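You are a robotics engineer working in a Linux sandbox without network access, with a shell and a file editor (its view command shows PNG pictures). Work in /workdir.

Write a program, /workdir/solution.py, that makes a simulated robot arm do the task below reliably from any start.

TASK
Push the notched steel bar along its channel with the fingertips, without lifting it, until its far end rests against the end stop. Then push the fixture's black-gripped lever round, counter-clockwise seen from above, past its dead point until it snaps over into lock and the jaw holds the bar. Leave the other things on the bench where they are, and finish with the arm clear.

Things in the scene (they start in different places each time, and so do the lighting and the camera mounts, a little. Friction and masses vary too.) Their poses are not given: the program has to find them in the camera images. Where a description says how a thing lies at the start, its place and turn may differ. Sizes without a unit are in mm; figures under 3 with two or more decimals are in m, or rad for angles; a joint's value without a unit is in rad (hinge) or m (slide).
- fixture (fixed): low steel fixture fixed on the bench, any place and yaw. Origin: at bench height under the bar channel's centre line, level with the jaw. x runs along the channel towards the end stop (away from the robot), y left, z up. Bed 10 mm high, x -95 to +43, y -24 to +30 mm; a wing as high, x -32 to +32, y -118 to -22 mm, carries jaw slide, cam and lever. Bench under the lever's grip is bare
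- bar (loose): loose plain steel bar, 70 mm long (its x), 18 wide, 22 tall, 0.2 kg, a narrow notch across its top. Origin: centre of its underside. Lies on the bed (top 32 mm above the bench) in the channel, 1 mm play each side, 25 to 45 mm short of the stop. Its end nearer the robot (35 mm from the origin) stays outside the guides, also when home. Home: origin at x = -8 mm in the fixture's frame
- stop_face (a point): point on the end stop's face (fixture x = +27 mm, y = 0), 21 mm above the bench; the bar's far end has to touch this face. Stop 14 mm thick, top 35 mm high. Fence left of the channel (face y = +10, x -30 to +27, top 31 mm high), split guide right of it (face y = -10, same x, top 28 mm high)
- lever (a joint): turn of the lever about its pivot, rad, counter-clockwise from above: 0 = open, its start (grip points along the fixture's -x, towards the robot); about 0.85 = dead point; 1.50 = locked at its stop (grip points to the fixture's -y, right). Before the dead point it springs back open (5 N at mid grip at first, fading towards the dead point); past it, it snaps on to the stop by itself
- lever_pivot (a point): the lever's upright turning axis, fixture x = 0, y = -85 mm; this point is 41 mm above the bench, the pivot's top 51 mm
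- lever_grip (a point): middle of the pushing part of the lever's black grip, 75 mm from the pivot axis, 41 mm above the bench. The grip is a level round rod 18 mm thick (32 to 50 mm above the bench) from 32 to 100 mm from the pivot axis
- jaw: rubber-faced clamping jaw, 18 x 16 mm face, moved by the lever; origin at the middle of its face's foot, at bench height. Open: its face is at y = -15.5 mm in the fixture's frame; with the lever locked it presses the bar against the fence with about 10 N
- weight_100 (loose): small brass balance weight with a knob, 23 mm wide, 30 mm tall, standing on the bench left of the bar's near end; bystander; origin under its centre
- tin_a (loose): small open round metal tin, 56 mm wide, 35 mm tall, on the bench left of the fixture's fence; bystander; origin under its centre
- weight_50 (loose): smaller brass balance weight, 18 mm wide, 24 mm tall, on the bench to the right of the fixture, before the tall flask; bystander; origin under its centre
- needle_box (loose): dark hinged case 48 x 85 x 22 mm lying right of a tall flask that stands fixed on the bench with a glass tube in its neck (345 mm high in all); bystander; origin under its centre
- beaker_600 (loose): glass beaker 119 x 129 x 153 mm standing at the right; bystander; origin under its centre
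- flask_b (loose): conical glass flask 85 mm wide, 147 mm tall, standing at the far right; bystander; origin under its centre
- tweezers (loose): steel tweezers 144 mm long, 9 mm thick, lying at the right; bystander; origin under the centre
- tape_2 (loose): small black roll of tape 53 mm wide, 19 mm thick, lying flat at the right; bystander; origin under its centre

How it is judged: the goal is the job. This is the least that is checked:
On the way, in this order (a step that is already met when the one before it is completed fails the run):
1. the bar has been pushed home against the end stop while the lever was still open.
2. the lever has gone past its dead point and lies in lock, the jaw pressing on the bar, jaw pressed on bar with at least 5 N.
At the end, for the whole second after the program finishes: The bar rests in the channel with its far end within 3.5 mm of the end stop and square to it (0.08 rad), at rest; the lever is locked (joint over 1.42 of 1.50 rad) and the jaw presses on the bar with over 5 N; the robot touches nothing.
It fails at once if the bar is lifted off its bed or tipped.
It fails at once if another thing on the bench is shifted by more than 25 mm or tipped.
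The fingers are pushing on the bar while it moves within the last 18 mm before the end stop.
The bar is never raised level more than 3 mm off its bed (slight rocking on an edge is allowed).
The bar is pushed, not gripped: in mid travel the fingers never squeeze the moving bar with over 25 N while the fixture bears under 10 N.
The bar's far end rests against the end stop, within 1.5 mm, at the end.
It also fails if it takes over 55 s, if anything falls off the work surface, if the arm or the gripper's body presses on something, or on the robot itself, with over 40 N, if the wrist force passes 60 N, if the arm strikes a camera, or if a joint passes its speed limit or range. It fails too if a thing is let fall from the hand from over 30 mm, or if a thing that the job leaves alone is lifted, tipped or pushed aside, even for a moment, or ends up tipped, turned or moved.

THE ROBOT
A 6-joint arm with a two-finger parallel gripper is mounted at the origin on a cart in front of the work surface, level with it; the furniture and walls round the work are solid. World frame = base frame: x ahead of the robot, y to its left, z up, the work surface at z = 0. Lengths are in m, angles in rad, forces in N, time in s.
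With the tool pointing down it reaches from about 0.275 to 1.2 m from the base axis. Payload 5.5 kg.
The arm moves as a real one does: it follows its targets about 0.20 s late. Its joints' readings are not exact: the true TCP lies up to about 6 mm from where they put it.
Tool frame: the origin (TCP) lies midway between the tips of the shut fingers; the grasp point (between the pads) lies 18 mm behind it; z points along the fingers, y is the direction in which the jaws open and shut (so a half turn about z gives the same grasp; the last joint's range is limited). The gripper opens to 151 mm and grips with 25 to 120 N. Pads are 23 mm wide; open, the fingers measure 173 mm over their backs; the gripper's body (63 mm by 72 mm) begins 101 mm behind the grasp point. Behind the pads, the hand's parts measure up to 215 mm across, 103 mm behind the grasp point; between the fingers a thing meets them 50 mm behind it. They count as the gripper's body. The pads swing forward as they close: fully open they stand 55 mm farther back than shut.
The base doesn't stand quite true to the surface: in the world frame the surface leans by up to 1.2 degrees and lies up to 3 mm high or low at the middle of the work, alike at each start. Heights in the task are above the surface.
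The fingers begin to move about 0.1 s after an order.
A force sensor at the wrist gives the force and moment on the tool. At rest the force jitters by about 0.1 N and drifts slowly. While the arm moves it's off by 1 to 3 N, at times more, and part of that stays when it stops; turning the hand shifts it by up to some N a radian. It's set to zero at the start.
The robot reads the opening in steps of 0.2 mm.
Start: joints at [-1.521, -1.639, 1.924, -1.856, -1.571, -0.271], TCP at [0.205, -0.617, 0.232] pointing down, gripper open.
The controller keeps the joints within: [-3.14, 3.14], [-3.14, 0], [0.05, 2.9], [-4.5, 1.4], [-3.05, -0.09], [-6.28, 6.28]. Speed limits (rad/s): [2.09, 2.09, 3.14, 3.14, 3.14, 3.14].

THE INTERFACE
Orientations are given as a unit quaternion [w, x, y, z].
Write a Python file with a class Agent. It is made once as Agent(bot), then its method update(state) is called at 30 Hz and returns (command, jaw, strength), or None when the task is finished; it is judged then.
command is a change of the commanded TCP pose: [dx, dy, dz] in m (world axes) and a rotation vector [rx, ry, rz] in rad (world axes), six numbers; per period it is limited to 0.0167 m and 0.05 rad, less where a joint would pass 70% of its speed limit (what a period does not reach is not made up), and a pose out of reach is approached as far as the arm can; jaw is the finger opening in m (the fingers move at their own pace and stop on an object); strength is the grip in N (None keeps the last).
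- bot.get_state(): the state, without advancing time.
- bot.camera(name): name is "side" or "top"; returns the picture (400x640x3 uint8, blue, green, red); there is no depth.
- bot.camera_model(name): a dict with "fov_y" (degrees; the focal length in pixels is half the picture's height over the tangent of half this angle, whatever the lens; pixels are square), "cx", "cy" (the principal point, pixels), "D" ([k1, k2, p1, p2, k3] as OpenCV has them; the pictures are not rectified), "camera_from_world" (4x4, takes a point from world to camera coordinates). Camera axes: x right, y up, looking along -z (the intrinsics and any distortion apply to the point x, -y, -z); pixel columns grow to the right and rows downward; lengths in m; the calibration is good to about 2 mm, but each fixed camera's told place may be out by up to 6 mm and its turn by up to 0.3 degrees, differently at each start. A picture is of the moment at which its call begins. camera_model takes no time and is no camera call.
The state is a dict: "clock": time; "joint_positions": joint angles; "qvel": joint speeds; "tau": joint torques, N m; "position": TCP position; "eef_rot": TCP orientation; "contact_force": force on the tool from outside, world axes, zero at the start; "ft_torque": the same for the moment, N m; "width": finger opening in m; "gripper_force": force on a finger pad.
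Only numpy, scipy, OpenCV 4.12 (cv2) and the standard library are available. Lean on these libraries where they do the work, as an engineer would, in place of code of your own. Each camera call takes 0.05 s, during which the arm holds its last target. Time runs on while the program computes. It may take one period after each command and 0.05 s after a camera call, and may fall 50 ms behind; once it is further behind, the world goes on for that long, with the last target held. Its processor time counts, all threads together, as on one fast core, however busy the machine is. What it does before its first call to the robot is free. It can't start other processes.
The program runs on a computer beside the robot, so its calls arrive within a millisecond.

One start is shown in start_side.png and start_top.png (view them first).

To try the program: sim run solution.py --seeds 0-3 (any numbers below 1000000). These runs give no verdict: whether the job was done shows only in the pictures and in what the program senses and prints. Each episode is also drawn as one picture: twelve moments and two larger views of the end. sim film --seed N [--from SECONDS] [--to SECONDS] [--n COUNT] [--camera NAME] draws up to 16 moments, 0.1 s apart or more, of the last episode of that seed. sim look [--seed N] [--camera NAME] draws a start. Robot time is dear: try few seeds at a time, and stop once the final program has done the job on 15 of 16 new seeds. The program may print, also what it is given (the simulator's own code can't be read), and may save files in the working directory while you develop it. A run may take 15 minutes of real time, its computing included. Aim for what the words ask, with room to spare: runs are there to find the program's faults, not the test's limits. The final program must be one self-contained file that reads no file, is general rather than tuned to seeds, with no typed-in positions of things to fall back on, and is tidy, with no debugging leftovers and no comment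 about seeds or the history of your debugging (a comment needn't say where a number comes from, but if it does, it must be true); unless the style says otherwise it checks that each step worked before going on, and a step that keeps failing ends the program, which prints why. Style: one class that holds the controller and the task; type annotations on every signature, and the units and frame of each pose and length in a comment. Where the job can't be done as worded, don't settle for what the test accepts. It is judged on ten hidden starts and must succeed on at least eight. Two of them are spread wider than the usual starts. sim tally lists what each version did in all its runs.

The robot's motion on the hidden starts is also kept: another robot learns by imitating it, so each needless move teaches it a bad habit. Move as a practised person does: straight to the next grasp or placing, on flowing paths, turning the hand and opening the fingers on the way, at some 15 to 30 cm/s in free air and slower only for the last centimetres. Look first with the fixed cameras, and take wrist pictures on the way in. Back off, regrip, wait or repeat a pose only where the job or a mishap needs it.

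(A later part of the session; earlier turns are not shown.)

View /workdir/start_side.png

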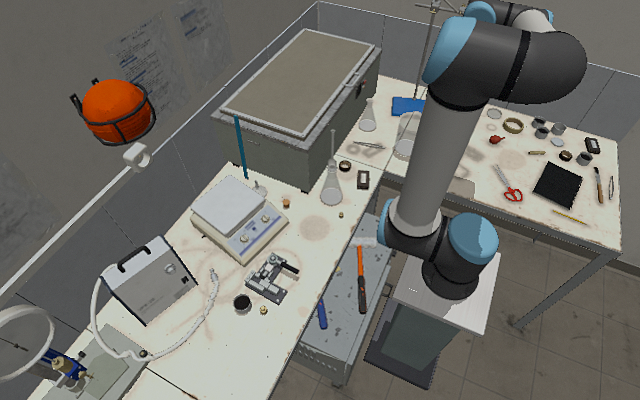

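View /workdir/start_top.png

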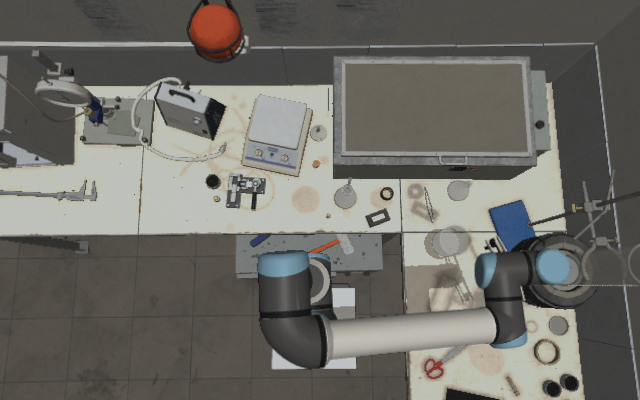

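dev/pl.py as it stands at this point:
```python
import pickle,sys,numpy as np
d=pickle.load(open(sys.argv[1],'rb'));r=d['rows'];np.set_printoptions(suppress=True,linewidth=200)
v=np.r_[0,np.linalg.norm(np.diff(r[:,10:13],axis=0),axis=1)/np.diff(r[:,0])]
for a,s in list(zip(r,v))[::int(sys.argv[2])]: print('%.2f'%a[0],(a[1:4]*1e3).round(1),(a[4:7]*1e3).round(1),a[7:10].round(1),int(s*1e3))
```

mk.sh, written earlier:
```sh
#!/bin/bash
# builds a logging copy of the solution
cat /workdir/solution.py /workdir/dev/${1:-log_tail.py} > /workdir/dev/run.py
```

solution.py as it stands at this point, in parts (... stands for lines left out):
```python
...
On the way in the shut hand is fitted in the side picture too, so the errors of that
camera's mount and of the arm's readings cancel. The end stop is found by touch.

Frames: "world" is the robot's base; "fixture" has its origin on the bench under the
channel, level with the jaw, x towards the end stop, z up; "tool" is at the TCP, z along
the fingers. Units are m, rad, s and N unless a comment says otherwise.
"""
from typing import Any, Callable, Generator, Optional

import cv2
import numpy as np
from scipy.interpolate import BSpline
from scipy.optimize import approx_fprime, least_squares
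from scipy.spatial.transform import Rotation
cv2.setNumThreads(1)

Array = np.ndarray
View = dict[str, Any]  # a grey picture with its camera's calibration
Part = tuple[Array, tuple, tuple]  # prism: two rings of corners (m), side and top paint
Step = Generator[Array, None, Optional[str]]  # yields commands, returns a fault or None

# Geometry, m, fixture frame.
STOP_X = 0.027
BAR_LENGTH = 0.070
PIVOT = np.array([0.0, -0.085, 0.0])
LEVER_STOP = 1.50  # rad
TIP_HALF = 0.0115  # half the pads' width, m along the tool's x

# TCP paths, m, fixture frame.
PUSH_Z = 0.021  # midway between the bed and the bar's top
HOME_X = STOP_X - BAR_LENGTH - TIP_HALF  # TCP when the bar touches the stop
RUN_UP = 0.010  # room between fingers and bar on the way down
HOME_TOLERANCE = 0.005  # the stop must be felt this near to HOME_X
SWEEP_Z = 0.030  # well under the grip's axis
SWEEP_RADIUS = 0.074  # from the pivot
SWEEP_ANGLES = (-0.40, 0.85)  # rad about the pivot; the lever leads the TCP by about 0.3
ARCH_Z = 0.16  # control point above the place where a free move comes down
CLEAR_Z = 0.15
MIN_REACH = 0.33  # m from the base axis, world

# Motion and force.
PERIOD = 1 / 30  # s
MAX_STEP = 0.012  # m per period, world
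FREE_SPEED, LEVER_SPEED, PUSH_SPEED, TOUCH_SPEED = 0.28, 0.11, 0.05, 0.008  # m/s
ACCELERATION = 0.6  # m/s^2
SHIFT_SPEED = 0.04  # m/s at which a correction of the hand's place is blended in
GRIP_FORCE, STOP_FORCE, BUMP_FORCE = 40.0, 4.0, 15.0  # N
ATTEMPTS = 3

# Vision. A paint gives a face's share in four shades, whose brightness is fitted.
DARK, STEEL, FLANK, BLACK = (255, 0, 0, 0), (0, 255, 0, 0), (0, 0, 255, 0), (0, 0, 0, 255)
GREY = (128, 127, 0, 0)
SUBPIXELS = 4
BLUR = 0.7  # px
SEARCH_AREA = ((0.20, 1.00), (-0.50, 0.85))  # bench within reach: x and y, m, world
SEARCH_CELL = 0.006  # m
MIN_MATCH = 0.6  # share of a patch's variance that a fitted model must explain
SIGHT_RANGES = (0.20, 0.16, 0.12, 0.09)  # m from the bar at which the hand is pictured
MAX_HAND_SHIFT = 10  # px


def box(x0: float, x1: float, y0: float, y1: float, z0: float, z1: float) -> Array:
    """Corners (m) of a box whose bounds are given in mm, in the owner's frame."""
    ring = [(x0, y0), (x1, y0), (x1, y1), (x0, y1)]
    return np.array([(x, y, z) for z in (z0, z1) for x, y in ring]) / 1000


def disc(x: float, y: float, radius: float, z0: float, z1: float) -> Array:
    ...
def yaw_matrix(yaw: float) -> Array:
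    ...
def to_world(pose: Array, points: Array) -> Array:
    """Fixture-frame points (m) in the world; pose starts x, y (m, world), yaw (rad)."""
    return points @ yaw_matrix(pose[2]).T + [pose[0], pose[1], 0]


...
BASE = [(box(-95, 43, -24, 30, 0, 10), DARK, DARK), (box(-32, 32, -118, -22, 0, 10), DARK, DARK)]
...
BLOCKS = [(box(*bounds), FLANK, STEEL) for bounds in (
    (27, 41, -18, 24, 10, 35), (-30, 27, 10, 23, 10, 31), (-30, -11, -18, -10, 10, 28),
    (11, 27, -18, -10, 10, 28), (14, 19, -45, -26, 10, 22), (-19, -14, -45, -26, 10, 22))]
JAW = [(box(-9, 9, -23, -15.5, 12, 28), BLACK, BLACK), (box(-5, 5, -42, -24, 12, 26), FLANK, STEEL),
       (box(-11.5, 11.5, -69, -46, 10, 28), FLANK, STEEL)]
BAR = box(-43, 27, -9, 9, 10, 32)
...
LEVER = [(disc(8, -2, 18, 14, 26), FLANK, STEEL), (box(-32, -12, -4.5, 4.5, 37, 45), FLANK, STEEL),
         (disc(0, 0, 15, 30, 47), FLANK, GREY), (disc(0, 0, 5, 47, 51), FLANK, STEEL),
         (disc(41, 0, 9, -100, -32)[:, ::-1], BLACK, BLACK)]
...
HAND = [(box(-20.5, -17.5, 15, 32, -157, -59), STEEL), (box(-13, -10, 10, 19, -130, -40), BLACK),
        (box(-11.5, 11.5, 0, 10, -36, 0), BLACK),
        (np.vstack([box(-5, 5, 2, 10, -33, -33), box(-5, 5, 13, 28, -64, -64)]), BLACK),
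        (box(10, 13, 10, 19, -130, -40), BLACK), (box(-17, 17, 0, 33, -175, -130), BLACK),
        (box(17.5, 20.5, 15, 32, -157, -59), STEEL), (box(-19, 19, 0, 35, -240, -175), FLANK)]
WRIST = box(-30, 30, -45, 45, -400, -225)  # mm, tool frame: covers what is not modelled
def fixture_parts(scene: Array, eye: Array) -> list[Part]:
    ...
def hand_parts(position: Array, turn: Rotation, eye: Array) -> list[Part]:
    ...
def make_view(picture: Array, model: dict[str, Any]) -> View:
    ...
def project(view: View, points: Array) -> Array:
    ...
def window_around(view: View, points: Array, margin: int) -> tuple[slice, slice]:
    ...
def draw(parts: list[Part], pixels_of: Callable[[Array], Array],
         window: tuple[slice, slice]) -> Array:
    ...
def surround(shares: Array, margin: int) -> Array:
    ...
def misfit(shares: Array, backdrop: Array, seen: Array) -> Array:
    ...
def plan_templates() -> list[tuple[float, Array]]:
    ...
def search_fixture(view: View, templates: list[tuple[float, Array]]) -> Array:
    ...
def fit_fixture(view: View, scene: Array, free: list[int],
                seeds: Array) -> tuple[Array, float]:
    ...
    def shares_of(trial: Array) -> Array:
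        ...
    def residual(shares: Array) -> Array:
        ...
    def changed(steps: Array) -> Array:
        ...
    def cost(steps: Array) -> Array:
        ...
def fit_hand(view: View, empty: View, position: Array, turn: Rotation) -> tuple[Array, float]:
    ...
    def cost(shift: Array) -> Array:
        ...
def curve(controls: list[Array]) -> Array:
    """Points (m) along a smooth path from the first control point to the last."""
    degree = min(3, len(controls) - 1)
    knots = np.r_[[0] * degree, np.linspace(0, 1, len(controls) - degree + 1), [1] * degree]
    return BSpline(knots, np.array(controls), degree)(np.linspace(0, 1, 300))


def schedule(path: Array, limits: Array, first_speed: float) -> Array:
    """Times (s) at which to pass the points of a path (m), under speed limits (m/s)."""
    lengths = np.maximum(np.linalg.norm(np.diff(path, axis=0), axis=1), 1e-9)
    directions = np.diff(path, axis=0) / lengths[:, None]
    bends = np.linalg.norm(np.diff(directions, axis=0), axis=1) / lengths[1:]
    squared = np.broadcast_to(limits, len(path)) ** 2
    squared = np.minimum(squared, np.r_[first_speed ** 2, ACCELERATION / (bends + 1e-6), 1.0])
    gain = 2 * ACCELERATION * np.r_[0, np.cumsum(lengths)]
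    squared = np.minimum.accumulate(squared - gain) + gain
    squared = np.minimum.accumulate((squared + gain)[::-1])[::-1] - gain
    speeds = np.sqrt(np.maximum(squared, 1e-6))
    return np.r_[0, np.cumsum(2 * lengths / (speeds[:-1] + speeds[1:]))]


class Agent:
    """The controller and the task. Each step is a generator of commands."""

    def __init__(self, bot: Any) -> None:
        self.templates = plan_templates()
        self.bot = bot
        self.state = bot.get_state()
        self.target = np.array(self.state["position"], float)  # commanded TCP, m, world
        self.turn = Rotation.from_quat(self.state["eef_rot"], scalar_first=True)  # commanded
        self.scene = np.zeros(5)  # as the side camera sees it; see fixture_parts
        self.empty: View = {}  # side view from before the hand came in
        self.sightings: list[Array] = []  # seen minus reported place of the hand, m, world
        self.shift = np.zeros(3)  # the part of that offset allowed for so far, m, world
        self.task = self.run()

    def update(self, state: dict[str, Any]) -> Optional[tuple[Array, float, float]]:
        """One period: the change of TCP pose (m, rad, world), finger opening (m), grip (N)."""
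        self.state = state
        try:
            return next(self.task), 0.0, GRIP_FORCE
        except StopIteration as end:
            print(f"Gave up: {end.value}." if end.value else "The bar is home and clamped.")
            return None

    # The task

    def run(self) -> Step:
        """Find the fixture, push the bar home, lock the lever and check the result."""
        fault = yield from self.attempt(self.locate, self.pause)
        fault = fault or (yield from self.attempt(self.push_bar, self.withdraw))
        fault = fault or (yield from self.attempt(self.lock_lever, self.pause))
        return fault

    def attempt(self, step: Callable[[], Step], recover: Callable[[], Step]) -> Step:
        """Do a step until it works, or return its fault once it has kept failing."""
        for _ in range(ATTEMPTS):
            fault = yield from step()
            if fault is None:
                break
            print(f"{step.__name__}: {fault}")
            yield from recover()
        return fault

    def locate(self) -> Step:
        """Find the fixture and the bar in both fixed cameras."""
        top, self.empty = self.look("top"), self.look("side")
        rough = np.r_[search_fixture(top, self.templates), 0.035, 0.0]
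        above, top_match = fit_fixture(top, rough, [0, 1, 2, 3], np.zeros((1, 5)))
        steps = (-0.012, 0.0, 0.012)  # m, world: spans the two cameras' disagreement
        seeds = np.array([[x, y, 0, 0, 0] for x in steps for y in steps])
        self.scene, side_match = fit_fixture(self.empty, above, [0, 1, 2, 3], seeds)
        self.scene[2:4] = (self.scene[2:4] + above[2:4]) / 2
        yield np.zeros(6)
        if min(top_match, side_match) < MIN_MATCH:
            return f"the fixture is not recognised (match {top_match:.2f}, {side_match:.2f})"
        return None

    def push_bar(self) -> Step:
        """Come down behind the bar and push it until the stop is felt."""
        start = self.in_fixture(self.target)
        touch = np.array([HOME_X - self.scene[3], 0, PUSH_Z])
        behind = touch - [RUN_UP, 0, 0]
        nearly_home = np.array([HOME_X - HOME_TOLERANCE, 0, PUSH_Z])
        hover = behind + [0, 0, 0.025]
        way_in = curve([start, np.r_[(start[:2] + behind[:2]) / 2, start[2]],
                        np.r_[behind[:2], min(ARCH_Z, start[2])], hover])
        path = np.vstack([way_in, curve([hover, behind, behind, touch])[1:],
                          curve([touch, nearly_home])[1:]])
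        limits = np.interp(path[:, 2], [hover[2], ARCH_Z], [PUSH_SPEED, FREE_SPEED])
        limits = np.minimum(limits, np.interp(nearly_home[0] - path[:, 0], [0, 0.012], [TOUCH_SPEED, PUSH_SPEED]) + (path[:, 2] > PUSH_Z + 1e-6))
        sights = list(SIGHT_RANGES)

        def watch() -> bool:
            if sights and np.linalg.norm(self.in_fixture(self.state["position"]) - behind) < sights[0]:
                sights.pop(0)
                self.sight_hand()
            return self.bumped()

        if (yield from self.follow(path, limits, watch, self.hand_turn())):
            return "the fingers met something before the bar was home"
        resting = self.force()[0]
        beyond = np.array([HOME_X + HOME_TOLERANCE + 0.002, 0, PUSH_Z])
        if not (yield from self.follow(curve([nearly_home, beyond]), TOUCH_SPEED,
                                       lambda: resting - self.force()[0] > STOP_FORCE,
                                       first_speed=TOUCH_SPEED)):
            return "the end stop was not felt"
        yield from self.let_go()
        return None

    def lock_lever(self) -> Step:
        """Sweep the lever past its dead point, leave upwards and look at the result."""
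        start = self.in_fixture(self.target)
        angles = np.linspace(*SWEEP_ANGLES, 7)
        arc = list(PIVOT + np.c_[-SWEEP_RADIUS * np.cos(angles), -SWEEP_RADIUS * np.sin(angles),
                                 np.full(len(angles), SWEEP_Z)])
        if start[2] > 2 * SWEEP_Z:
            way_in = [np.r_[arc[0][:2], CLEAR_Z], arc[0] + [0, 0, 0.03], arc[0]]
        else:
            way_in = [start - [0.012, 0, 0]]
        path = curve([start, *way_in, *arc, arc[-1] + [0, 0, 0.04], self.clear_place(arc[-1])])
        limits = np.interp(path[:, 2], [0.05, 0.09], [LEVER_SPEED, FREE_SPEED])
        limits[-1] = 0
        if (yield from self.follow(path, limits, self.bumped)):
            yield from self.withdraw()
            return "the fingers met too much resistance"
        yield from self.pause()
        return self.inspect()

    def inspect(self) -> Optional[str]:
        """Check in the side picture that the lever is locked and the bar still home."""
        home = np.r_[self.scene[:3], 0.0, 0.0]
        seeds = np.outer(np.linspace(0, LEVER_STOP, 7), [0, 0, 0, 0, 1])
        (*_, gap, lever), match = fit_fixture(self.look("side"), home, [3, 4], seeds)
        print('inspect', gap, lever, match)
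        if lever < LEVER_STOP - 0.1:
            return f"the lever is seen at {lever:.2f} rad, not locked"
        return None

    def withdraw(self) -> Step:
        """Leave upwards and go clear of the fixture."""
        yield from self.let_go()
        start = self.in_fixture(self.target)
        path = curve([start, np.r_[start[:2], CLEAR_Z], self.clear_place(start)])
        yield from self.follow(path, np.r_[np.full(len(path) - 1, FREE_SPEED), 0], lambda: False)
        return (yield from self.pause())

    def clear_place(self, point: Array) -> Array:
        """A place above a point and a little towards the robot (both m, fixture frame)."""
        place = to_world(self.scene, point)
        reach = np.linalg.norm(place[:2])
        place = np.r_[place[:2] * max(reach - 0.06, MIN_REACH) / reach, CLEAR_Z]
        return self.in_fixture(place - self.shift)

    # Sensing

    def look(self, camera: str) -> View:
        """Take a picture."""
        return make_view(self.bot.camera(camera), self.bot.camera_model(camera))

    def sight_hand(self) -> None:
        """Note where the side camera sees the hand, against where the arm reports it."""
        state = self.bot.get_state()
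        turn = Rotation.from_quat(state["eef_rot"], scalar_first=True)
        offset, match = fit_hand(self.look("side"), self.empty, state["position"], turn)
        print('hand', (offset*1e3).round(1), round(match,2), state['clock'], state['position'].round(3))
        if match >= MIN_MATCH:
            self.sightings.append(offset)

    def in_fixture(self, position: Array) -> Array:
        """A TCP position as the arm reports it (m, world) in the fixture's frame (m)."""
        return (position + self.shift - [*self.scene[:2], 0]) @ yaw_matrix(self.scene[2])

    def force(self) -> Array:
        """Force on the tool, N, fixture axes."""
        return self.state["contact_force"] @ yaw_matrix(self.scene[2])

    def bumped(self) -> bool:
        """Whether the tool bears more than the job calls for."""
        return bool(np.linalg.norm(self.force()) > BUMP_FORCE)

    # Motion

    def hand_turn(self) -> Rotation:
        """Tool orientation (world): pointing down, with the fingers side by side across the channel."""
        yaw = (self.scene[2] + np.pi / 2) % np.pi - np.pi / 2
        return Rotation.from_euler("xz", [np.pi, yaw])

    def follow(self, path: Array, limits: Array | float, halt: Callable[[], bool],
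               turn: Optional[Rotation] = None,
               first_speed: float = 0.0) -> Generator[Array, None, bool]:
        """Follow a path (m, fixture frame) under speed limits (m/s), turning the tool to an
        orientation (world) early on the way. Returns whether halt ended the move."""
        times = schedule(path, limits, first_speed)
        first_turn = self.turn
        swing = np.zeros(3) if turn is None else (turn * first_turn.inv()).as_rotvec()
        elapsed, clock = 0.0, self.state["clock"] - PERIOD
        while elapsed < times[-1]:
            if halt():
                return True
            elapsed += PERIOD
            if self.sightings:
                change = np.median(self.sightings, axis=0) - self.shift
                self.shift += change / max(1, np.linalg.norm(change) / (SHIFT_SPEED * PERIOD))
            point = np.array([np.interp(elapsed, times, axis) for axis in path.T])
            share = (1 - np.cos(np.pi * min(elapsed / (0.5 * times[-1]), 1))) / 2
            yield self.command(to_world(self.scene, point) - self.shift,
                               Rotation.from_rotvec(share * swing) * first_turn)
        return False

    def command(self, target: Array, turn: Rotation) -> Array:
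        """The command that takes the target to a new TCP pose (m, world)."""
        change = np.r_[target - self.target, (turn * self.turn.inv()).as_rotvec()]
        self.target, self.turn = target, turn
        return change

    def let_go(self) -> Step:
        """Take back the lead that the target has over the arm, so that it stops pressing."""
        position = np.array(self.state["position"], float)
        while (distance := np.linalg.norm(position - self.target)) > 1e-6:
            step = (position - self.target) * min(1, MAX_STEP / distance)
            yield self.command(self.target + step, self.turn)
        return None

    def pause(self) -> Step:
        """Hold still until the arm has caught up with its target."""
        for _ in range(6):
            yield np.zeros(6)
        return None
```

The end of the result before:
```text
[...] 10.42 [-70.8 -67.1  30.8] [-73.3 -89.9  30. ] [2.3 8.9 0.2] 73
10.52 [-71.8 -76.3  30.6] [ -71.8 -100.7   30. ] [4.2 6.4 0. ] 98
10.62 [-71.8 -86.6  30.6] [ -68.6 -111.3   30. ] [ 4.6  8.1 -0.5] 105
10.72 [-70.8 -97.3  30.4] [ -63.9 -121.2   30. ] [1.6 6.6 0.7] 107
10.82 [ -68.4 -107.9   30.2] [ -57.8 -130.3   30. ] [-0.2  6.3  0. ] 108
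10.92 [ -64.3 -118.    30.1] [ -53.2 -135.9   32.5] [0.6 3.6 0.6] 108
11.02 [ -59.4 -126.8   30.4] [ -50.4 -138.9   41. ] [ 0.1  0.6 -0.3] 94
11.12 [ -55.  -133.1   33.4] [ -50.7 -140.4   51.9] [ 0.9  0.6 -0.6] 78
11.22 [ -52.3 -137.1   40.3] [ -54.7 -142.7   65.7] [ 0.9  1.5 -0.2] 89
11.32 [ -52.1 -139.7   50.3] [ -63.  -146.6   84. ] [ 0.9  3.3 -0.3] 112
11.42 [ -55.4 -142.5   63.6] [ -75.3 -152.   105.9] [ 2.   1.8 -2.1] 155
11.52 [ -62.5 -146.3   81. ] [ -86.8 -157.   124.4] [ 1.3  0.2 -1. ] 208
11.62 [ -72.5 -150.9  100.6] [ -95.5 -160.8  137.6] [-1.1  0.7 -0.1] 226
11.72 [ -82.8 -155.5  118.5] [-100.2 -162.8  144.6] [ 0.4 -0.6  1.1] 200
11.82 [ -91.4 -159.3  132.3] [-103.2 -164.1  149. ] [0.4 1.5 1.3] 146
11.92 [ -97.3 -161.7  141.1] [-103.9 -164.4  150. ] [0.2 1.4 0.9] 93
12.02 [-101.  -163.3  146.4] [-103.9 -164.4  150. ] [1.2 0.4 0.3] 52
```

```bash
cd /workdir; python3 - <<'E'
s=open('solution.py').read()
a=s.index("class Agent:")
s=s[:a]+'''class Agent:
    """The controller and the task. Each step is a generator of commands."""

    def __init__(self, bot: Any) -> None:
        self.templates = plan_templates()
        self.bot = bot
        self.state = bot.get_state()
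        self.forces: deque[Array] = deque(maxlen=20)  # latest wrist forces, N, world
        self.target = np.array(self.state["position"], float)  # commanded TCP, m, world
        self.turn = Rotation.from_quat(self.state["eef_rot"], scalar_first=True)  # commanded
        self.scene = np.zeros(5)  # as the side camera sees it; see fixture_parts
        self.empty: View = {}  # side view from before the hand came in
        self.sightings: list[Array] = []  # seen minus reported place of the hand, m, world
        self.shift = np.zeros(3)  # the part of that offset allowed for so far, m, world
        self.task = self.run()

    def update(self, state: dict[str, Any]) -> Optional[tuple[Array, float, float]]:
        """One period: the change of TCP pose (m, rad, world), finger opening (m), grip (N)."""
        self.state = state
        self.forces.append(np.array(state["contact_force"]))
        try:
            return next(self.task), 0.0, GRIP_FORCE
        except StopIteration as end:
            print(f"Gave up: {end.value}." if end.value else "The bar is home and clamped.")
            return None

    # The task

    def run(self) -> Step:
        """Find the fixture, push the bar home, lock the lever and check the result."""
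        for step in (self.locate, self.push_bar, self.lock_lever):
            for attempt in range(1, ATTEMPTS + 1):
                fault = yield from step()
                if fault is None:
                    break
                print(f"{step.__name__}, attempt {attempt}: {fault}.")
            else:
                return fault
        if self.scene[3] > SEEN_GAP:
            return f"the clamped bar is seen {self.scene[3] * 1000:.0f} mm short of the stop"
        return None

    def locate(self) -> Step:
        """Find the fixture and the bar in both fixed cameras."""
        top, self.empty = self.look("top"), self.look("side")
        rough = np.r_[search_fixture(top, self.templates), 0.035, 0.0]
        above, top_match = fit_fixture(top, rough, [0, 1, 2, 3], np.zeros((1, 5)))
        steps = (-0.012, 0.0, 0.012)  # m, world: spans the two cameras' disagreement
        seeds = np.array([[x, y, 0, 0, 0] for x in steps for y in steps])
        self.scene, side_match = fit_fixture(self.empty, above, [0, 1, 2, 3], seeds)
        self.scene[2:4] = (self.scene[2:4] + above[2:4]) / 2
        if min(top_match, side_match) < MIN_MATCH:
            yield from self.pause()
            return f"the fixture is not recognised (match {top_match:.2f}, {side_match:.2f})"
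        return None

    def push_bar(self) -> Step:
        """Come down behind the bar and push it until the stop is felt where it should be."""
        start = self.in_fixture(self.target)
        touch = np.array([HOME_X - self.scene[3], 0, PUSH_Z])  # m, fixture frame, as below
        behind = touch - [RUN_UP, 0, 0]
        hover = behind + [0, 0, 0.025]
        beyond = np.array([HOME_X + HOME_TOLERANCE + 0.002, 0, PUSH_Z])
        way_in = curve([start, np.r_[(start[:2] + behind[:2]) / 2, start[2]],
                        np.r_[behind[:2], min(ARCH_Z, start[2])], hover])
        push = np.vstack([curve([hover, behind, behind, touch])[1:], curve([touch, beyond])[1:]])
        limits = np.r_[np.interp(way_in[:, 2], [hover[2], ARCH_Z], [PUSH_SPEED, FREE_SPEED]),
                       np.interp(HOME_X - push[:, 0], SLOWING, [TOUCH_SPEED, PUSH_SPEED])]
        ranges = list(SIGHT_RANGES)

        def watch() -> bool:
            tcp = self.in_fixture(self.state["position"])
            if ranges and np.linalg.norm(tcp - behind) < ranges[0]:
                ranges.pop(0)
                self.sight_hand()
            if tcp[2] > hover[2]:
                return self.bumped()
            return not self.sightings or np.linalg.norm(self.force_rise()) > STOP_FORCE

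        halted = yield from self.follow(np.vstack([way_in, push]), limits, watch, self.hand_turn())
        short = HOME_X - self.in_fixture(self.state["position"])[0]  # m along the channel
        if not self.sightings:
            fault = "the hand was not seen on its way in"
        elif not halted:
            fault = "the end stop was not felt"
        elif abs(short) > HOME_TOLERANCE or -self.force_rise()[0] < STOP_FORCE / 3:
            fault = f"the fingers met something other than the stop, {short * 1000:.0f} mm from it"
        else:
            yield from self.recoil(np.array([-RECOIL, 0, 0]))
            return None
        yield from self.withdraw()
        self.inspect()
        return fault

    def lock_lever(self) -> Step:
        """Sweep the lever past its dead point, leave upwards and look at the result."""
        start = self.in_fixture(self.target)
        angles = np.linspace(*SWEEP_ANGLES, 7)
        arc = PIVOT + np.c_[-SWEEP_RADIUS * np.cos(angles), -SWEEP_RADIUS * np.sin(angles),
                            np.full(len(angles), SWEEP_Z)]  # m, fixture frame
        if start[2] > 2 * SWEEP_Z:
            way_in = [np.r_[arc[0, :2], CLEAR_Z], arc[0] + [0, 0, 0.03], arc[0]]
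        else:
            way_in = [start - [0.008, 0, 0]]
        path = curve([start, *way_in, *arc, arc[-1] + [0, 0, 0.04], self.clear_place(arc[-1])])
        limits = np.interp(path[:, 2], [0.05, 0.09], [LEVER_SPEED, FREE_SPEED])
        if (yield from self.follow(path, limits, self.bumped)):
            yield from self.withdraw()
            return "the fingers met too much resistance"
        yield from self.pause()
        if self.inspect() < MIN_MATCH:
            return "the lever cannot be seen"
        if self.scene[4] < SEEN_LOCK:
            return f"the lever is seen at {self.scene[4]:.2f} rad, not locked"
        return None

    def withdraw(self) -> Step:
        """Take the load off the fingers, then leave upwards and go clear of the fixture."""
        rise = self.force_rise()
        yield from self.recoil(RECOIL * rise / max(np.linalg.norm(rise), STOP_FORCE))
        start = self.in_fixture(self.target)
        path = curve([start, np.r_[start[:2], max(start[2], CLEAR_Z)], self.clear_place(start)])
        yield from self.follow(path, FREE_SPEED, lambda: False)
        return (yield from self.pause())

    def clear_place(self, point: Array) -> Array:
        """A place above a point and a little towards the robot (both m, fixture frame)."""
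        place = to_world(self.scene, point)
        reach = np.linalg.norm(place[:2])
        place = np.r_[place[:2] * max(reach - 0.06, MIN_REACH) / reach, max(place[2], CLEAR_Z)]
        return self.in_fixture(place - self.shift)

    # Sensing

    def look(self, camera: str) -> View:
        """Take a picture."""
        return make_view(self.bot.camera(camera), self.bot.camera_model(camera))

    def inspect(self) -> float:
        """Measure the bar's gap and the lever's angle anew; returns how well the model fits."""
        seeds = [[0, 0, 0, gap, 0] for gap in np.linspace(0, 0.045, 4)]
        seeds += [[0, 0, 0, 0, lever] for lever in np.linspace(0.25, LEVER_STOP, 6)]
        home = np.r_[self.scene[:3], 0.0, 0.0]
        scene, match = fit_fixture(self.look("side"), home, [3, 4], np.array(seeds))
        if match >= MIN_MATCH:
            self.scene = scene
        return match

    def sight_hand(self) -> None:
        """Note where the side camera sees the hand, against where the arm reports it."""
        state = self.bot.get_state()
        turn = Rotation.from_quat(state["eef_rot"], scalar_first=True)
        offset, match = fit_hand(self.look("side"), self.empty, state["position"], turn)
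        if match >= MIN_MATCH:
            self.sightings.append(offset)

    def in_fixture(self, position: Array) -> Array:
        """A TCP position as the arm reports it (m, world) in the fixture's frame (m)."""
        return (position + self.shift - [*self.scene[:2], 0]) @ yaw_matrix(self.scene[2])

    def force_rise(self) -> Array:
        """Force on the tool over its recent level, which carries the drift; N, fixture axes."""
        return (self.forces[-1] - np.median(self.forces, axis=0)) @ yaw_matrix(self.scene[2])

    def bumped(self) -> bool:
        """Whether the tool bears more than the job calls for."""
        return bool(np.linalg.norm(self.forces[-1]) > BUMP_FORCE)

    # Motion

    def hand_turn(self) -> Rotation:
        """Tool orientation (world): pointing down, the fingers abreast across the channel."""
        yaw = (self.scene[2] + FENCE_BIAS + np.pi / 2) % np.pi - np.pi / 2
        return Rotation.from_euler("xz", [np.pi, yaw])

    def follow(self, path: Array, limits: Array | float, halt: Callable[[], bool],
               turn: Optional[Rotation] = None) -> Generator[Array, None, bool]:
        """Follow a path (m, fixture frame) under speed limits (m/s), turning the tool to an
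        orientation (world) early on the way. Returns whether halt ended the move."""
        times = schedule(path, limits)
        first_turn = self.turn
        swing = np.zeros(3) if turn is None else (turn * first_turn.inv()).as_rotvec()
        for elapsed in np.arange(PERIOD, times[-1] + PERIOD, PERIOD):
            if halt():
                return True
            if self.sightings:
                change = np.median(self.sightings, axis=0) - self.shift
                self.shift += change / max(1, np.linalg.norm(change) / (SHIFT_SPEED * PERIOD))
            point = np.array([np.interp(elapsed, times, axis) for axis in path.T])
            share = (1 - np.cos(np.pi * min(elapsed / (0.4 * times[-1]), 1))) / 2
            yield self.command(to_world(self.scene, point) - self.shift,
                               Rotation.from_rotvec(share * swing) * first_turn)
        return False

    def command(self, target: Array, turn: Rotation) -> Array:
        """The command that takes the target to a new TCP pose (m, world)."""
        change = np.r_[target - self.target, (turn * self.turn.inv()).as_rotvec()]
        self.target, self.turn = target, turn
        return change

    def recoil(self, offset: Array) -> Step:
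        """Take back the target's lead over the arm, and an offset more (m, fixture axes)."""
        goal = self.state["position"] + yaw_matrix(self.scene[2]) @ offset
        count = max(1, int(np.ceil(np.linalg.norm(goal - self.target) / MAX_STEP)))
        for target in np.linspace(self.target, goal, count + 1)[1:]:
            yield self.command(target, self.turn)
        return None

    def pause(self) -> Step:
        """Hold still until the arm has caught up with its target."""
        for _ in range(6):
            yield np.zeros(6)
        return None
'''
s=s.replace("from typing import","from collections import deque\nfrom typing import")
s=s.replace("limits: Array, first_speed: float) -> Array:","limits: Array | float) -> Array:").replace("np.r_[first_speed ** 2, ACCELERATION / (bends + 1e-6), 1.0]","np.r_[0, ACCELERATION / (bends + 1e-6), 0]")
s=s.replace("HOME_TOLERANCE = 0.005  # the stop must be felt this near to HOME_X\n","""HOME_TOLERANCE = 0.007  # the stop must be felt this near to HOME_X
SLOWING = (0.005, 0.017)  # short of HOME_X: where the push has slowed, and where it starts to
RECOIL = 0.003  # first step back from a contact
FENCE_BIAS = 0.02  # rad: steers the bar's nose to the fence, away from the gap in the guide
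""")
s=s.replace("40.0, 4.0, 15.0","40.0, 4.5, 25.0").replace("0.28, 0.11, 0.05, 0.008","0.28, 0.11, 0.045, 0.008")
s=s.replace("MAX_HAND_SHIFT = 10  # px\n","MAX_HAND_SHIFT = 10  # px\nSEEN_GAP, SEEN_LOCK = 0.005, 1.38  # m, rad: home and locked, as near as a picture tells\n")
open('solution.py','w').write(s)
t=open('dev/log_tail.py').read()
a=t.index("    def let_go");b=t.index("    def update")
t=t[:a]+'''    def recoil(self,o):
        print('recoil at',((self.in_fixture(self.state['position'])-[HOME_X,0,0])*1e3).round(1),self.force_rise().round(1),round(self.state['clock'],2),'gap',self.scene[3].round(4),'sight',(np.array(self.sightings).reshape(-1,3)[:,:2]*1e3).round(1).tolist())
        return (yield from Base.recoil(self,o))
    def inspect(self):
        m=Base.inspect(self);print('inspect',self.scene[3:].round(4),round(m,2));return m
'''+t[b:].replace("self.force()","s['contact_force']@yaw_matrix(self.scene[2])")
open('dev/log_tail.py','w').write(t)
open('dev/probe_tail.py','w').write(t+'''
    def goto(self,pts,v,halt=lambda:False):
        return (yield from self.follow(curve([self.in_fixture(self.target)]+[np.array(p)/1e3 for p in pts]),v,halt))
    def probe(self,p):
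        yield from self.pause();yield from self.pause();yield from self.pause()
        yield from self.goto([p],.006,lambda:np.linalg.norm(self.force_rise())>2)
        q=self.in_fixture(self.state['position'])*1e3
        yield from self.recoil(self.force_rise()/np.linalg.norm(self.force_rise())*.003);return q
    def run(self):
        f=yield from Base.run(self)
        yield from self.goto([(-68,3,150),(-68,3,60),(-68,3,21)],.12)
        q=yield from self.probe((-68,3,0))
        yield from self.goto([(-68,3,25),(-68,-48,25),(-68,-48,25),(-68,-44,q[2]-5)],.08)
        r=yield from self.probe((-68,-24,q[2]-5))
        print('PROBE bed z err',round(q[2]-10,1),'edge y err',round(r[1]+34,1))
        self.extra=dict(q=q,r=r)
        yield from self.goto([(-68,-44,40)],.1)
        return f
''')
E
dev/mk.sh probe_tail.py; sim run dev/run.py --seeds 0-7 | grep -v drawn | awk '!/recoil/ || c++%3==0'
```

```text
seed 0: ran (19.4 s, 0.25 s of it while the program computed)
  peaks (forces smoothed over 0.04 s; joint_speed as a share of its limit): {'wrist_N': 12.55, 'joint_speed': 0.39}
  printed:
    recoil at [-2.7 -0.  20.9] [-4.   0.   2.5] 6.88 gap 0.0294 sight [[-8.5, 10.1], [-8.8, 9.0], [-9.2, 8.6], [-9.4, 7.6]]
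    inspect [-0.0021  1.469 ] 0.85
    PROBE bed z err 5.0 edge y err 1.9
    The bar is home and clamped.
    scene [ 0.5196  0.214  -0.5418 -0.0021  1.469 ] shift [-9.   8.8  0. ] 519_214
seed 1: ran (19.43 s, 0.12 s of it while the program computed)
  peaks (forces smoothed over 0.04 s; joint_speed as a share of its limit): {'wrist_N': 15.44, 'joint_speed': 0.41}
  printed:
    recoil at [-0.6  0.  20.9] [-6.4 -0.4  6. ] 7.62 gap 0.0393 sight [[-3.7, -3.0], [-3.8, -2.9], [-3.8, -2.8], [-3.7, -3.0]]
    inspect [-1.000e-04  1.502e+00] 0.84
    PROBE bed z err 6.6 edge y err 0.3
    The bar is home and clamped.
    scene [ 5.445e-01  3.660e-01  1.540e-02 -1.000e-04  1.502e+00] shift [-3.8 -3.   0. ] 544_365
seed 2: ran (19.57 s, 0.15 s of it while the program computed)
  peaks (forces smoothed over 0.04 s; joint_speed as a share of its limit): {'wrist_N': 14.34, 'joint_speed': 0.41}
  printed:
    recoil at [-2.5 -0.1 20.9] [-5.1 -0.4  2.9] 7.45 gap 0.0339 sight [[2.7, 7.5], [2.6, 7.3], [2.3, 7.2], [2.3, 7.3]]
    inspect [-0.0023  1.4684] 0.89
    PROBE bed z err 6.7 edge y err 1.0
    The bar is home and clamped.
    scene [ 0.536   0.3571 -0.4935 -0.0023  1.4684] shift [2.5 7.3 0. ] 536_357
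seed 3: ran (19.33 s, 0.15 s of it while the program computed)
  peaks (forces smoothed over 0.04 s; joint_speed as a share of its limit): {'wrist_N': 17.42, 'joint_speed': 0.38}
  printed:
    recoil at [-1.8  0.  20.9] [-6.1 -0.4  6.4] 6.92 gap 0.0444 sight [[-1.9, -1.0], [-1.5, -1.9], [-2.0, -0.9], [-1.9, -1.0]]
    inspect [-6.0000e-04  1.4824e+00] 0.81
    PROBE bed z err 4.2 edge y err 1.3
    The bar is home and clamped.
    scene [ 5.3120e-01  1.5490e-01 -2.0860e-01 -6.0000e-04  1.4824e+00] shift [-1.9 -1.   0. ] 531_154
seed 4: ran (19.72 s, 0.27 s of it while the program computed)
  peaks (forces smoothed over 0.04 s; joint_speed as a share of its limit): {'wrist_N': 10.41, 'joint_speed': 0.39}
  printed:
    recoil at [-1.6 -0.  20.9] [-5.8 -0.7  3.6] 7.73 gap 0.0324 sight [[-5.2, 0.3], [-5.4, -0.3], [-5.6, -0.3], [-7.1, -0.8]]
    inspect [-0.002   1.4757] 0.85
    PROBE bed z err 7.1 edge y err 0.8
    The bar is home and clamped.
    scene [ 0.5708  0.371  -0.4987 -0.002   1.4757] shift [-5.5 -0.3  0. ] 570_371
seed 5: ran (19.53 s, 0.22 s of it while the program computed)
  peaks (forces smoothed over 0.04 s; joint_speed as a share of its limit): {'wrist_N': 14.09, 'joint_speed': 0.39}
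  printed:
    recoil at [-1.5 -0.  20.9] [-6.4 -1.   5.3] 7.62 gap 0.0447 sight [[-3.7, 0.1], [-3.8, 0.0], [-3.7, 0.1], [-3.9, -0.2]]
    inspect [-7.0000e-04  1.4848e+00] 0.78
    PROBE bed z err 5.9 edge y err -0.6
    The bar is home and clamped.
    scene [ 5.6090e-01  2.8650e-01 -3.8210e-01 -7.0000e-04  1.4848e+00] shift [-3.8  0.1  0. ] 560_286
seed 6: ran (19.24 s, 0.16 s of it while the program computed)
  peaks (forces smoothed over 0.04 s; joint_speed as a share of its limit): {'wrist_N': 11.64, 'joint_speed': 0.44}
  printed:
    recoil at [-2.7 -0.  20.9] [-5.4 -0.5  4. ] 7.03 gap 0.0243 sight [[-1.1, 4.1], [-0.9, 3.9], [-1.0, 4.0], [-0.9, 3.6]]
    inspect [-0.0015  1.4838] 0.89
    PROBE bed z err 6.4 edge y err 1.7
    The bar is home and clamped.
    scene [ 0.4904  0.3323 -0.3227 -0.0015  1.4838] shift [-1.  4.  0.] 490_332
seed 7: ran (19.87 s, 0.25 s of it while the program computed)
  peaks (forces smoothed over 0.04 s; joint_speed as a share of its limit): {'wrist_N': 11.41, 'joint_speed': 0.49}
  printed:
    recoil at [-2.2 -0.  20.9] [-4.4 -0.4  2.3] 7.92 gap 0.0384 sight [[-3.7, 3.0], [-3.5, 2.4], [-3.8, 3.3], [-4.4, 2.9]]
    inspect [-8.0000e-04  1.4814e+00] 0.81
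    PROBE bed z err 7.9 edge y err 1.3
    The bar is home and clamped.
    scene [ 4.6850e-01  4.4460e-01 -4.1510e-01 -8.0000e-04  1.4814e+00] shift [-3.7  2.9  0. ] 468_444
8 run
```

```bash
cd /workdir; python3 - <<'E'
s=open('solution.py').read()
def rep(a,b):
    global s
    assert s.count(a)==1,(a,s.count(a)); s=s.replace(a,b)
rep("# Geometry, m, fixture frame.\n","BENCH_Z = 0.006  # m, world: the bench's height as this arm reads it, measured by touch\n\n# Geometry, m, fixture frame.\n")
rep("+ [pose[0], pose[1], 0]","+ [pose[0], pose[1], BENCH_Z]")
rep("[*self.scene[:2], 0]) @","[*self.scene[:2], BENCH_Z]) @")
rep("PUSH_Z = 0.021  # midway between the bed and the bar's top","PUSH_Z = 0.020  # about midway between the bed and the bar's top\nRETRY_Z = 0.005  # change of that height after meeting the bed or missing the bar")
rep("SWEEP_Z = 0.030","SWEEP_Z = 0.029")
rep("SIGHT_RANGES = (0.20, 0.16, 0.12, 0.09)","SIGHT_RANGES = (0.19, 0.14, 0.10)")
rep("[hover[2], ARCH_Z], [PUSH_SPEED, FREE_SPEED]","[hover[2], 0.12], [PUSH_SPEED, FREE_SPEED]")
rep("HOME_X - self.scene[3], 0, PUSH_Z])","HOME_X - self.scene[3], 0, self.push_z])")
rep("0.002, 0, PUSH_Z])","0.002, 0, self.push_z])")
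rep("        self.task = self.run()\n","        self.push_z = PUSH_Z  # TCP height for pushing the bar, m, fixture frame\n        self.task = self.run()\n")
rep('''        short = HOME_X - self.in_fixture(self.state["position"])[0]  # m along the channel
''','''        tcp, rise = self.in_fixture(self.state["position"]), self.force_rise()
        short = HOME_X - tcp[0]  # m along the channel
''')
rep('''            fault = "the end stop was not felt"
        elif abs(short) > HOME_TOLERANCE or -self.force_rise()[0] < STOP_FORCE / 3:
''','''            fault = "the end stop was not felt"
            self.push_z -= RETRY_Z
        elif rise[2] > 2 * abs(rise[0]) and short > HOME_TOLERANCE and tcp[2] < self.push_z + RETRY_Z:
            fault = "the fingers met the bed"
            self.push_z += RETRY_Z
        elif abs(short) > HOME_TOLERANCE or -rise[0] < STOP_FORCE / 4:
''')
rep('''        place = np.r_[place[:2] * max(reach - 0.06, MIN_REACH) / reach, max(place[2], CLEAR_Z)]
        return self.in_fixture(place - self.shift)
''','''        place[:2] *= max(reach - 0.06, MIN_REACH) / reach
        return np.r_[self.in_fixture(place - self.shift)[:2], max(point[2], CLEAR_Z)]
''')
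open('solution.py','w').write(s)
t=open('dev/probe_tail.py').read()
a=t.index("        yield from self.goto([(-68,3,150)")
t=t[:a]+'''        yield from self.goto([(-68,0,150),(-68,0,60),(-68,0,21),(-60,0,20)],.12)
        b=yield from self.probe((-45,0,20))
        yield from self.goto([(-68,3,14)],.05)
        q=yield from self.probe((-68,3,0))
        yield from self.goto([(-68,3,25),(-68,-48,25),(-68,-48,25),(-68,-41,q[2]-5)],.08)
        r=yield from self.probe((-68,-24,q[2]-5))
        print('PROBE bar end',round(b[0]-HOME_X*1e3,1),'bed z err',round(q[2]-10,1),'edge y err',round(r[1]+34,1))
        yield from self.goto([(-68,-44,40)],.1)
        return f
'''
open('dev/probe_tail.py','w').write(t.replace("(-68,3,14)","(-68,3,16)"))
E
dev/mk.sh probe_tail.py; sim run dev/run.py --seeds 8-11 | grep -v drawn | awk '!/recoil/ || c++%4==0'
```

```text
seed 8: ran (20.65 s, 0.08 s of it while the program computed)
  peaks (forces smoothed over 0.04 s; joint_speed as a share of its limit): {'wrist_N': 13.45, 'joint_speed': 0.42}
  printed:
    recoil at [ 0.2 -0.  19.9] [-4.5 -0.6  3.9] 6.87 gap 0.0278 sight [[-4.2, -10.4], [-4.7, -9.6], [-4.6, -8.4]]
    inspect [-7.0000e-04  1.4713e+00] 0.86
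    PROBE bar end 0.1 bed z err -0.0 edge y err -1.8
    The bar is home and clamped.
    scene [ 5.0060e-01  3.0290e-01 -7.7500e-02 -7.0000e-04  1.4713e+00] shift [-4.6 -9.6  0. ] 500_302
seed 9: ran (21.34 s, 0.07 s of it while the program computed)
  peaks (forces smoothed over 0.04 s; joint_speed as a share of its limit): {'wrist_N': 19.82, 'joint_speed': 0.44}
  printed:
    recoil at [ 2.4 -0.  19.9] [-5.1 -0.4  4.8] 7.22 gap 0.0297 sight [[-4.5, 7.7], [-4.8, 7.6], [-5.1, 8.2]]
    inspect [-0.0021  1.5039] 0.86
    PROBE bar end 2.4 bed z err -0.1 edge y err -2.4
    The bar is home and clamped.
    scene [ 0.4894  0.3173 -0.0839 -0.0021  1.5039] shift [-4.8  7.7  0. ] 489_317
seed 10: ran (21.65 s, 0.22 s of it while the program computed)
  peaks (forces smoothed over 0.04 s; joint_speed as a share of its limit): {'wrist_N': 11.35, 'joint_speed': 0.4}
  printed:
    recoil at [ 0.9 -0.1 19.9] [-5.2 -0.3  4.1] 7.33 gap 0.0349 sight [[-4.6, 10.0], [-4.5, 9.5], [-4.6, 9.4]]
    inspect [-0.0019  1.4819] 0.75
    PROBE bar end 0.8 bed z err -0.2 edge y err -0.2
    The bar is home and clamped.
    scene [ 0.5312  0.2813 -0.4573 -0.0019  1.4819] shift [-4.6  9.5  0. ] 531_281
seed 11: ran (21.97 s, 0.21 s of it while the program computed)
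  peaks (forces smoothed over 0.04 s; joint_speed as a share of its limit): {'wrist_N': 13.22, 'joint_speed': 0.42}
  printed:
    recoil at [ 2.3 -0.1 19.9] [-4.4 -0.6  2.4] 7.89 gap 0.0421 sight [[4.2, -3.2], [4.3, -2.7], [3.6, -2.3]]
    inspect [-5.0000e-04  1.4946e+00] 0.81
    PROBE bar end 2.2 bed z err 0.7 edge y err -2.2
    The bar is home and clamped.
    scene [ 5.3140e-01  3.4010e-01 -5.2700e-01 -5.0000e-04  1.4946e+00] shift [ 4.2 -2.7  0. ] 531_340
4 run
```

```bash
cd /workdir; python3 dev/pl.py dev/logs/489_317.pk 1 | awk '$1>6.9 && $1<9.2'; sim film --seed 9 --from 4.5 --to 10.5 --n 16 --camera side
```

```bash
cd /workdir; (cat dev/log_tail.py; cat <<'E'
    def run(self):
        self.push_z=0.036
        return (yield from Base.run(self))
    def lock_lever(self):
        global SWEEP_ANGLES
        SWEEP_ANGLES=(-.4,.85) if self.extra else (-.4,.25);self.extra={'a':1}
        return (yield from Base.lock_lever(self))
E
) > dev/f1.py; dev/mk.sh f1.py; sim run dev/run.py --seeds 12
(cat dev/log_tail.py; cat <<'E'
    def run(self):
        self.push_z=0.008
        return (yield from Base.run(self))
E
) > dev/f2.py; dev/mk.sh f2.py; sim run dev/run.py --seeds 6
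```

```text
6.92 [-54.3  -0.   20. ] [-52.4  -0.   20. ] [-0.8  0.2  0.5] 7
6.96 [-54.  -0.  20.] [-52.2  -0.   20. ] [-0.9 -0.   0.4] 8
6.99 [-53.7  -0.   20. ] [-51.9  -0.   20. ] [-1.3  0.2  0.5] 7
7.03 [-53.5  -0.   20. ] [-51.6   0.   20. ] [-1.   0.2 -0.1] 8
7.06 [-53.2  -0.   20. ] [-51.4   0.   20. ] [-0.9  0.1  0.3] 7
7.09 [-52.9  -0.   20. ] [-51.1   0.   20. ] [-0.9  0.3  0.3] 7
7.12 [-52.7  -0.   20. ] [-50.8  -0.   20. ] [-0.9  0.1  0.1] 8
7.16 [-52.4  -0.   20. ] [-50.6  -0.   20. ] [-0.8  0.   0.2] 8
7.19 [-52.2  -0.   20. ] [-50.3   0.   20. ] [-3.2  0.   1.6] 7
7.22 [-52.1  -0.   19.9] [-55.1  -0.   19.9] [-6.1 -0.1  5.1] 3
7.26 [-52.   -0.   19.9] [-55.6  -0.1  19.9] [-9.6 -0.4  8.7] 2
7.29 [-52.   -0.   19.8] [-56.4  -0.3  20. ] [-11.7  -0.6  11.8] 1
7.33 [-52.2   0.1  19.9] [-57.8  -1.3  20.1] [-5.7  0.   6. ] 6
7.36 [-52.5   0.   19.9] [-59.3  -3.1  20.4] [ 0.1 -0.1 -0.2] 9
7.39 [-53.  -0.  20.] [-60.6  -5.8  20.8] [-0.3  0.3  0.3] 16
7.42 [-53.9  -0.2  20. ] [-61.8  -9.1  21.4] [-0.5  0.9 -0.2] 26
7.46 [-54.9  -0.6  20.1] [-62.8 -12.6  21.9] [-0.2  1.3 -0.1] 32
7.49 [-56.   -1.4  20.2] [-63.6 -16.1  22.5] [-0.8  0.8 -0.6] 41
7.53 [-57.2  -2.6  20.4] [-64.3 -19.7  23. ] [-0.5  0.7 -1. ] 51
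7.56 [-58.4  -4.3  20.6] [-64.9 -23.3  23.6] [-1.1  1.2 -0.3] 62
7.59 [-59.5  -6.5  21. ] [-65.4 -26.9  24.1] [-1.2  1.1 -0.6] 73
7.62 [-60.6  -9.   21.4] [-65.9 -30.5  24.7] [-1.3  1.6 -0.5] 82
7.66 [-61.5 -11.8  21.8] [-66.4 -34.1  25.2] [-1.   0.3  0.3] 89
7.69 [-62.4 -14.8  22.3] [-66.8 -37.7  25.7] [-0.9  0.3 -0.3] 95
7.72 [-63.2 -18.   22.8] [-67.2 -41.3  26.3] [-0.6  0.6 -0.1] 99
7.76 [-63.9 -21.3  23.3] [-67.7 -44.9  26.8] [-0.7  1.1 -0.4] 102
7.79 [-64.5 -24.6  23.8] [-68.1 -48.5  27.2] [ 0.   0.6 -0.7] 103
7.83 [-65.1 -28.1  24.4] [-68.6 -52.1  27.7] [ 0.4  0.9 -0.6] 106
7.86 [-65.6 -31.6  24.9] [-69.2 -55.7  28.1] [ 0.2  1.  -2. ] 107
7.89 [-66.1 -35.1  25.4] [-69.8 -59.3  28.5] [-0.6  1.1 -1.7] 108
7.92 [-66.6 -38.6  25.9] [-70.4 -62.9  28.8] [-0.4  0.8 -0.7] 108
7.96 [-67.1 -42.2  26.4] [-71.2 -66.5  28.9] [0.1 1.1 0.1] 109
7.99 [-67.6 -45.8  26.9] [-71.9 -70.   29. ] [-0.2  1.  -0.2] 108
8.03 [-68.1 -49.4  27.3] [-72.6 -73.7  29. ] [-0.3  0.6 -0.2] 109
8.06 [-68.7 -52.9  27.7] [-73.1 -77.3  29. ] [0.9 1.1 0.1] 109
8.09 [-69.3 -56.5  28.1] [-73.4 -80.9  29. ] [-0.4  0.5 -0. ] 109
8.12 [-69.9 -60.1  28.4] [-73.5 -84.6  29. ] [-0.5  0.7  0.4] 109
8.16 [-70.5 -63.7  28.6] [-73.4 -88.3  29. ] [0.3 0.7 0. ] 109
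8.19 [-71.1 -67.3  28.7] [-73.1 -91.9  29. ] [ 0.7 -1.  -1.4] 109
8.22 [-71.6 -70.7  28.9] [-72.7 -95.6  29. ] [ 4.1  8.4 -5.6] 102
8.26 [-71.9 -74.2  29. ] [-72.1 -99.2  29. ] [ 4.2  6.2 -4.1] 104
8.29 [-72.2 -77.8  29.1] [ -71.3 -102.8   29. ] [0.8 5.4 1.2] 107
8.32 [-72.3 -81.3  29.1] [ -70.3 -106.3   29. ] [ 1.6  6.2 -1. ] 107
8.36 [-72.2 -85.   29.2] [ -69.2 -109.8   29. ] [ 3.1  7.4 -2.5] 109
8.39 [-72.  -88.6  29.3] [ -67.8 -113.2   29. ] [ 2.5  7.2 -2.9] 108
8.43 [-71.6 -92.2  29.3] [ -66.3 -116.5   29. ] [ 2.1  7.1 -2.1] 108
8.46 [-71.1 -95.8  29.3] [ -64.7 -119.8   29. ] [ 1.6  6.5 -1.7] 109
8.49 [-70.5 -99.3  29.3] [ -62.9 -123.    29. ] [1.  6.1 0.1] 108
8.53 [ -69.7 -102.9   29.3] [ -60.9 -126.1   29. ] [0.1 5.3 0.5] 108
8.56 [ -68.8 -106.4   29.2] [ -58.8 -129.1   29. ] [-0.3  4.7  0.3] 108
8.59 [ -67.7 -109.8   29.2] [ -56.7 -131.7   29.1] [-0.9  5.   0.2] 108
8.62 [ -66.3 -113.2   29.2] [ -55.  -133.7   29.7] [-0.5  4.3 -0.3] 108
8.66 [ -64.9 -116.5   29.1] [ -53.7 -135.3   30.8] [ 0.1  4.1 -0.5] 108
8.69 [ -63.3 -119.8   29.1] [ -52.5 -136.6   32.5] [-0.7  3.5 -0.6] 107
8.72 [ -61.6 -122.8   29.1] [ -51.5 -137.7   35.1] [-0.8  2.  -0.2] 104
8.76 [ -60.  -125.7   29.3] [ -50.7 -138.6   38.4] [-1.1  1.8 -0.8] 97
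8.79 [ -58.4 -128.2   29.7] [ -50.2 -139.2   42. ] [-0.6  0.9 -0.6] 91
8.82 [ -56.9 -130.4   30.5] [ -50.1 -139.7   45.6] [-0.1 -0.2 -1.3] 83
8.86 [ -55.6 -132.4   31.7] [ -50.4 -140.2   49.2] [ 0.8 -0.3 -1.6] 79
8.89 [ -54.4 -134.    33.4] [ -51.1 -140.9   53. ] [ 1.2  0.8 -0.9] 79
8.93 [ -53.3 -135.4   35.5] [ -52.1 -141.6   57.2] [ 0.3  0.8 -1.2] 83
8.96 [ -52.5 -136.6   38.1] [ -53.5 -142.5   61.9] [-0.5  0.6 -1.9] 87
8.99 [ -51.9 -137.6   40.9] [ -55.4 -143.7   67.1] [ 0.6  0.6 -1.2] 92
9.03 [ -51.7 -138.5   44.1] [ -57.7 -145.    72.8] [-0.5  0.2 -1.5] 98
9.06 [ -51.8 -139.4   47.5] [ -60.5 -146.6   79.1] [-0.1  0.3 -2. ] 106
9.09 [ -52.2 -140.3   51.3] [ -63.8 -148.3   85.8] [-0.9 -0.2 -1.7] 116
9.12 [ -53.  -141.2   55.4] [ -67.5 -150.3   93. ] [-0.5 -0.  -1.1] 129
9.16 [ -54.2 -142.3   60. ] [ -71.6 -152.5  100.5] [ 0.5  1.8 -1.2] 144
9.19 [ -55.8 -143.4   65. ] [ -75.7 -154.7  107.8] [ 0.3  1.3 -1.5] 160
picture: /workdir/pics/part_0_9.png
```

```text
seed 12: ran (20.91 s, 0.36 s of it while the program computed)
  peaks (forces smoothed over 0.04 s; joint_speed as a share of its limit): {'wrist_N': 8.81, 'joint_speed': 0.39}
  printed:
    recoil at [ 7.8 -0.  36. ] [-0.   0.3 -0.1] 8.51 gap 0.0378 sight [[-3.8, 3.4], [-4.3, 3.1], [-4.8, 3.3]]
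    inspect [0.0378 0.    ] 0.51
    push_bar, attempt 1: the end stop was not felt.
    recoil at [ 0.6 -0.  30.9] [-5.6  0.2  2.4] 13.81 gap 0.0378 sight [[-3.8, 3.4], [-4.3, 3.1], [-4.8, 3.3], [-5.0, 3.9], [-5.3, 4.2], [-5.7, 2.7]]
    inspect [-0.0009 -0.0037] 0.86
    lock_lever, attempt 1: the lever is seen at -0.00 rad, not locked.
    inspect [-0.0015  1.4901] 0.85
    The bar is home and clamped.
    scene [ 0.5878  0.3882 -0.4413 -0.0015  1.4901] shift [-4.9  3.4  0. ] 587_388
seed 12 drawn, picture: /workdir/pics/film_29_12.png
1 run
seed 6: stopped at 5.60 s: the force at the wrist passed 60 N (5.6 s, 0.17 s of it while the program computed)
  peaks (forces smoothed over 0.04 s; joint_speed as a share of its limit): {'wrist_N': 63.07, 'joint_speed': 0.44}
  printed:
    recoil at [-31.3   0.2  10. ] [-41.4 -19.9  79.6] 5.58 gap 0.0252 sight [[-0.9, 3.9], [-0.8, 4.0], [-0.9, 3.8]]
seed 6 drawn, picture: /workdir/pics/film_30_6.png
1 run
```

View /workdir/pics/part_0_9.png

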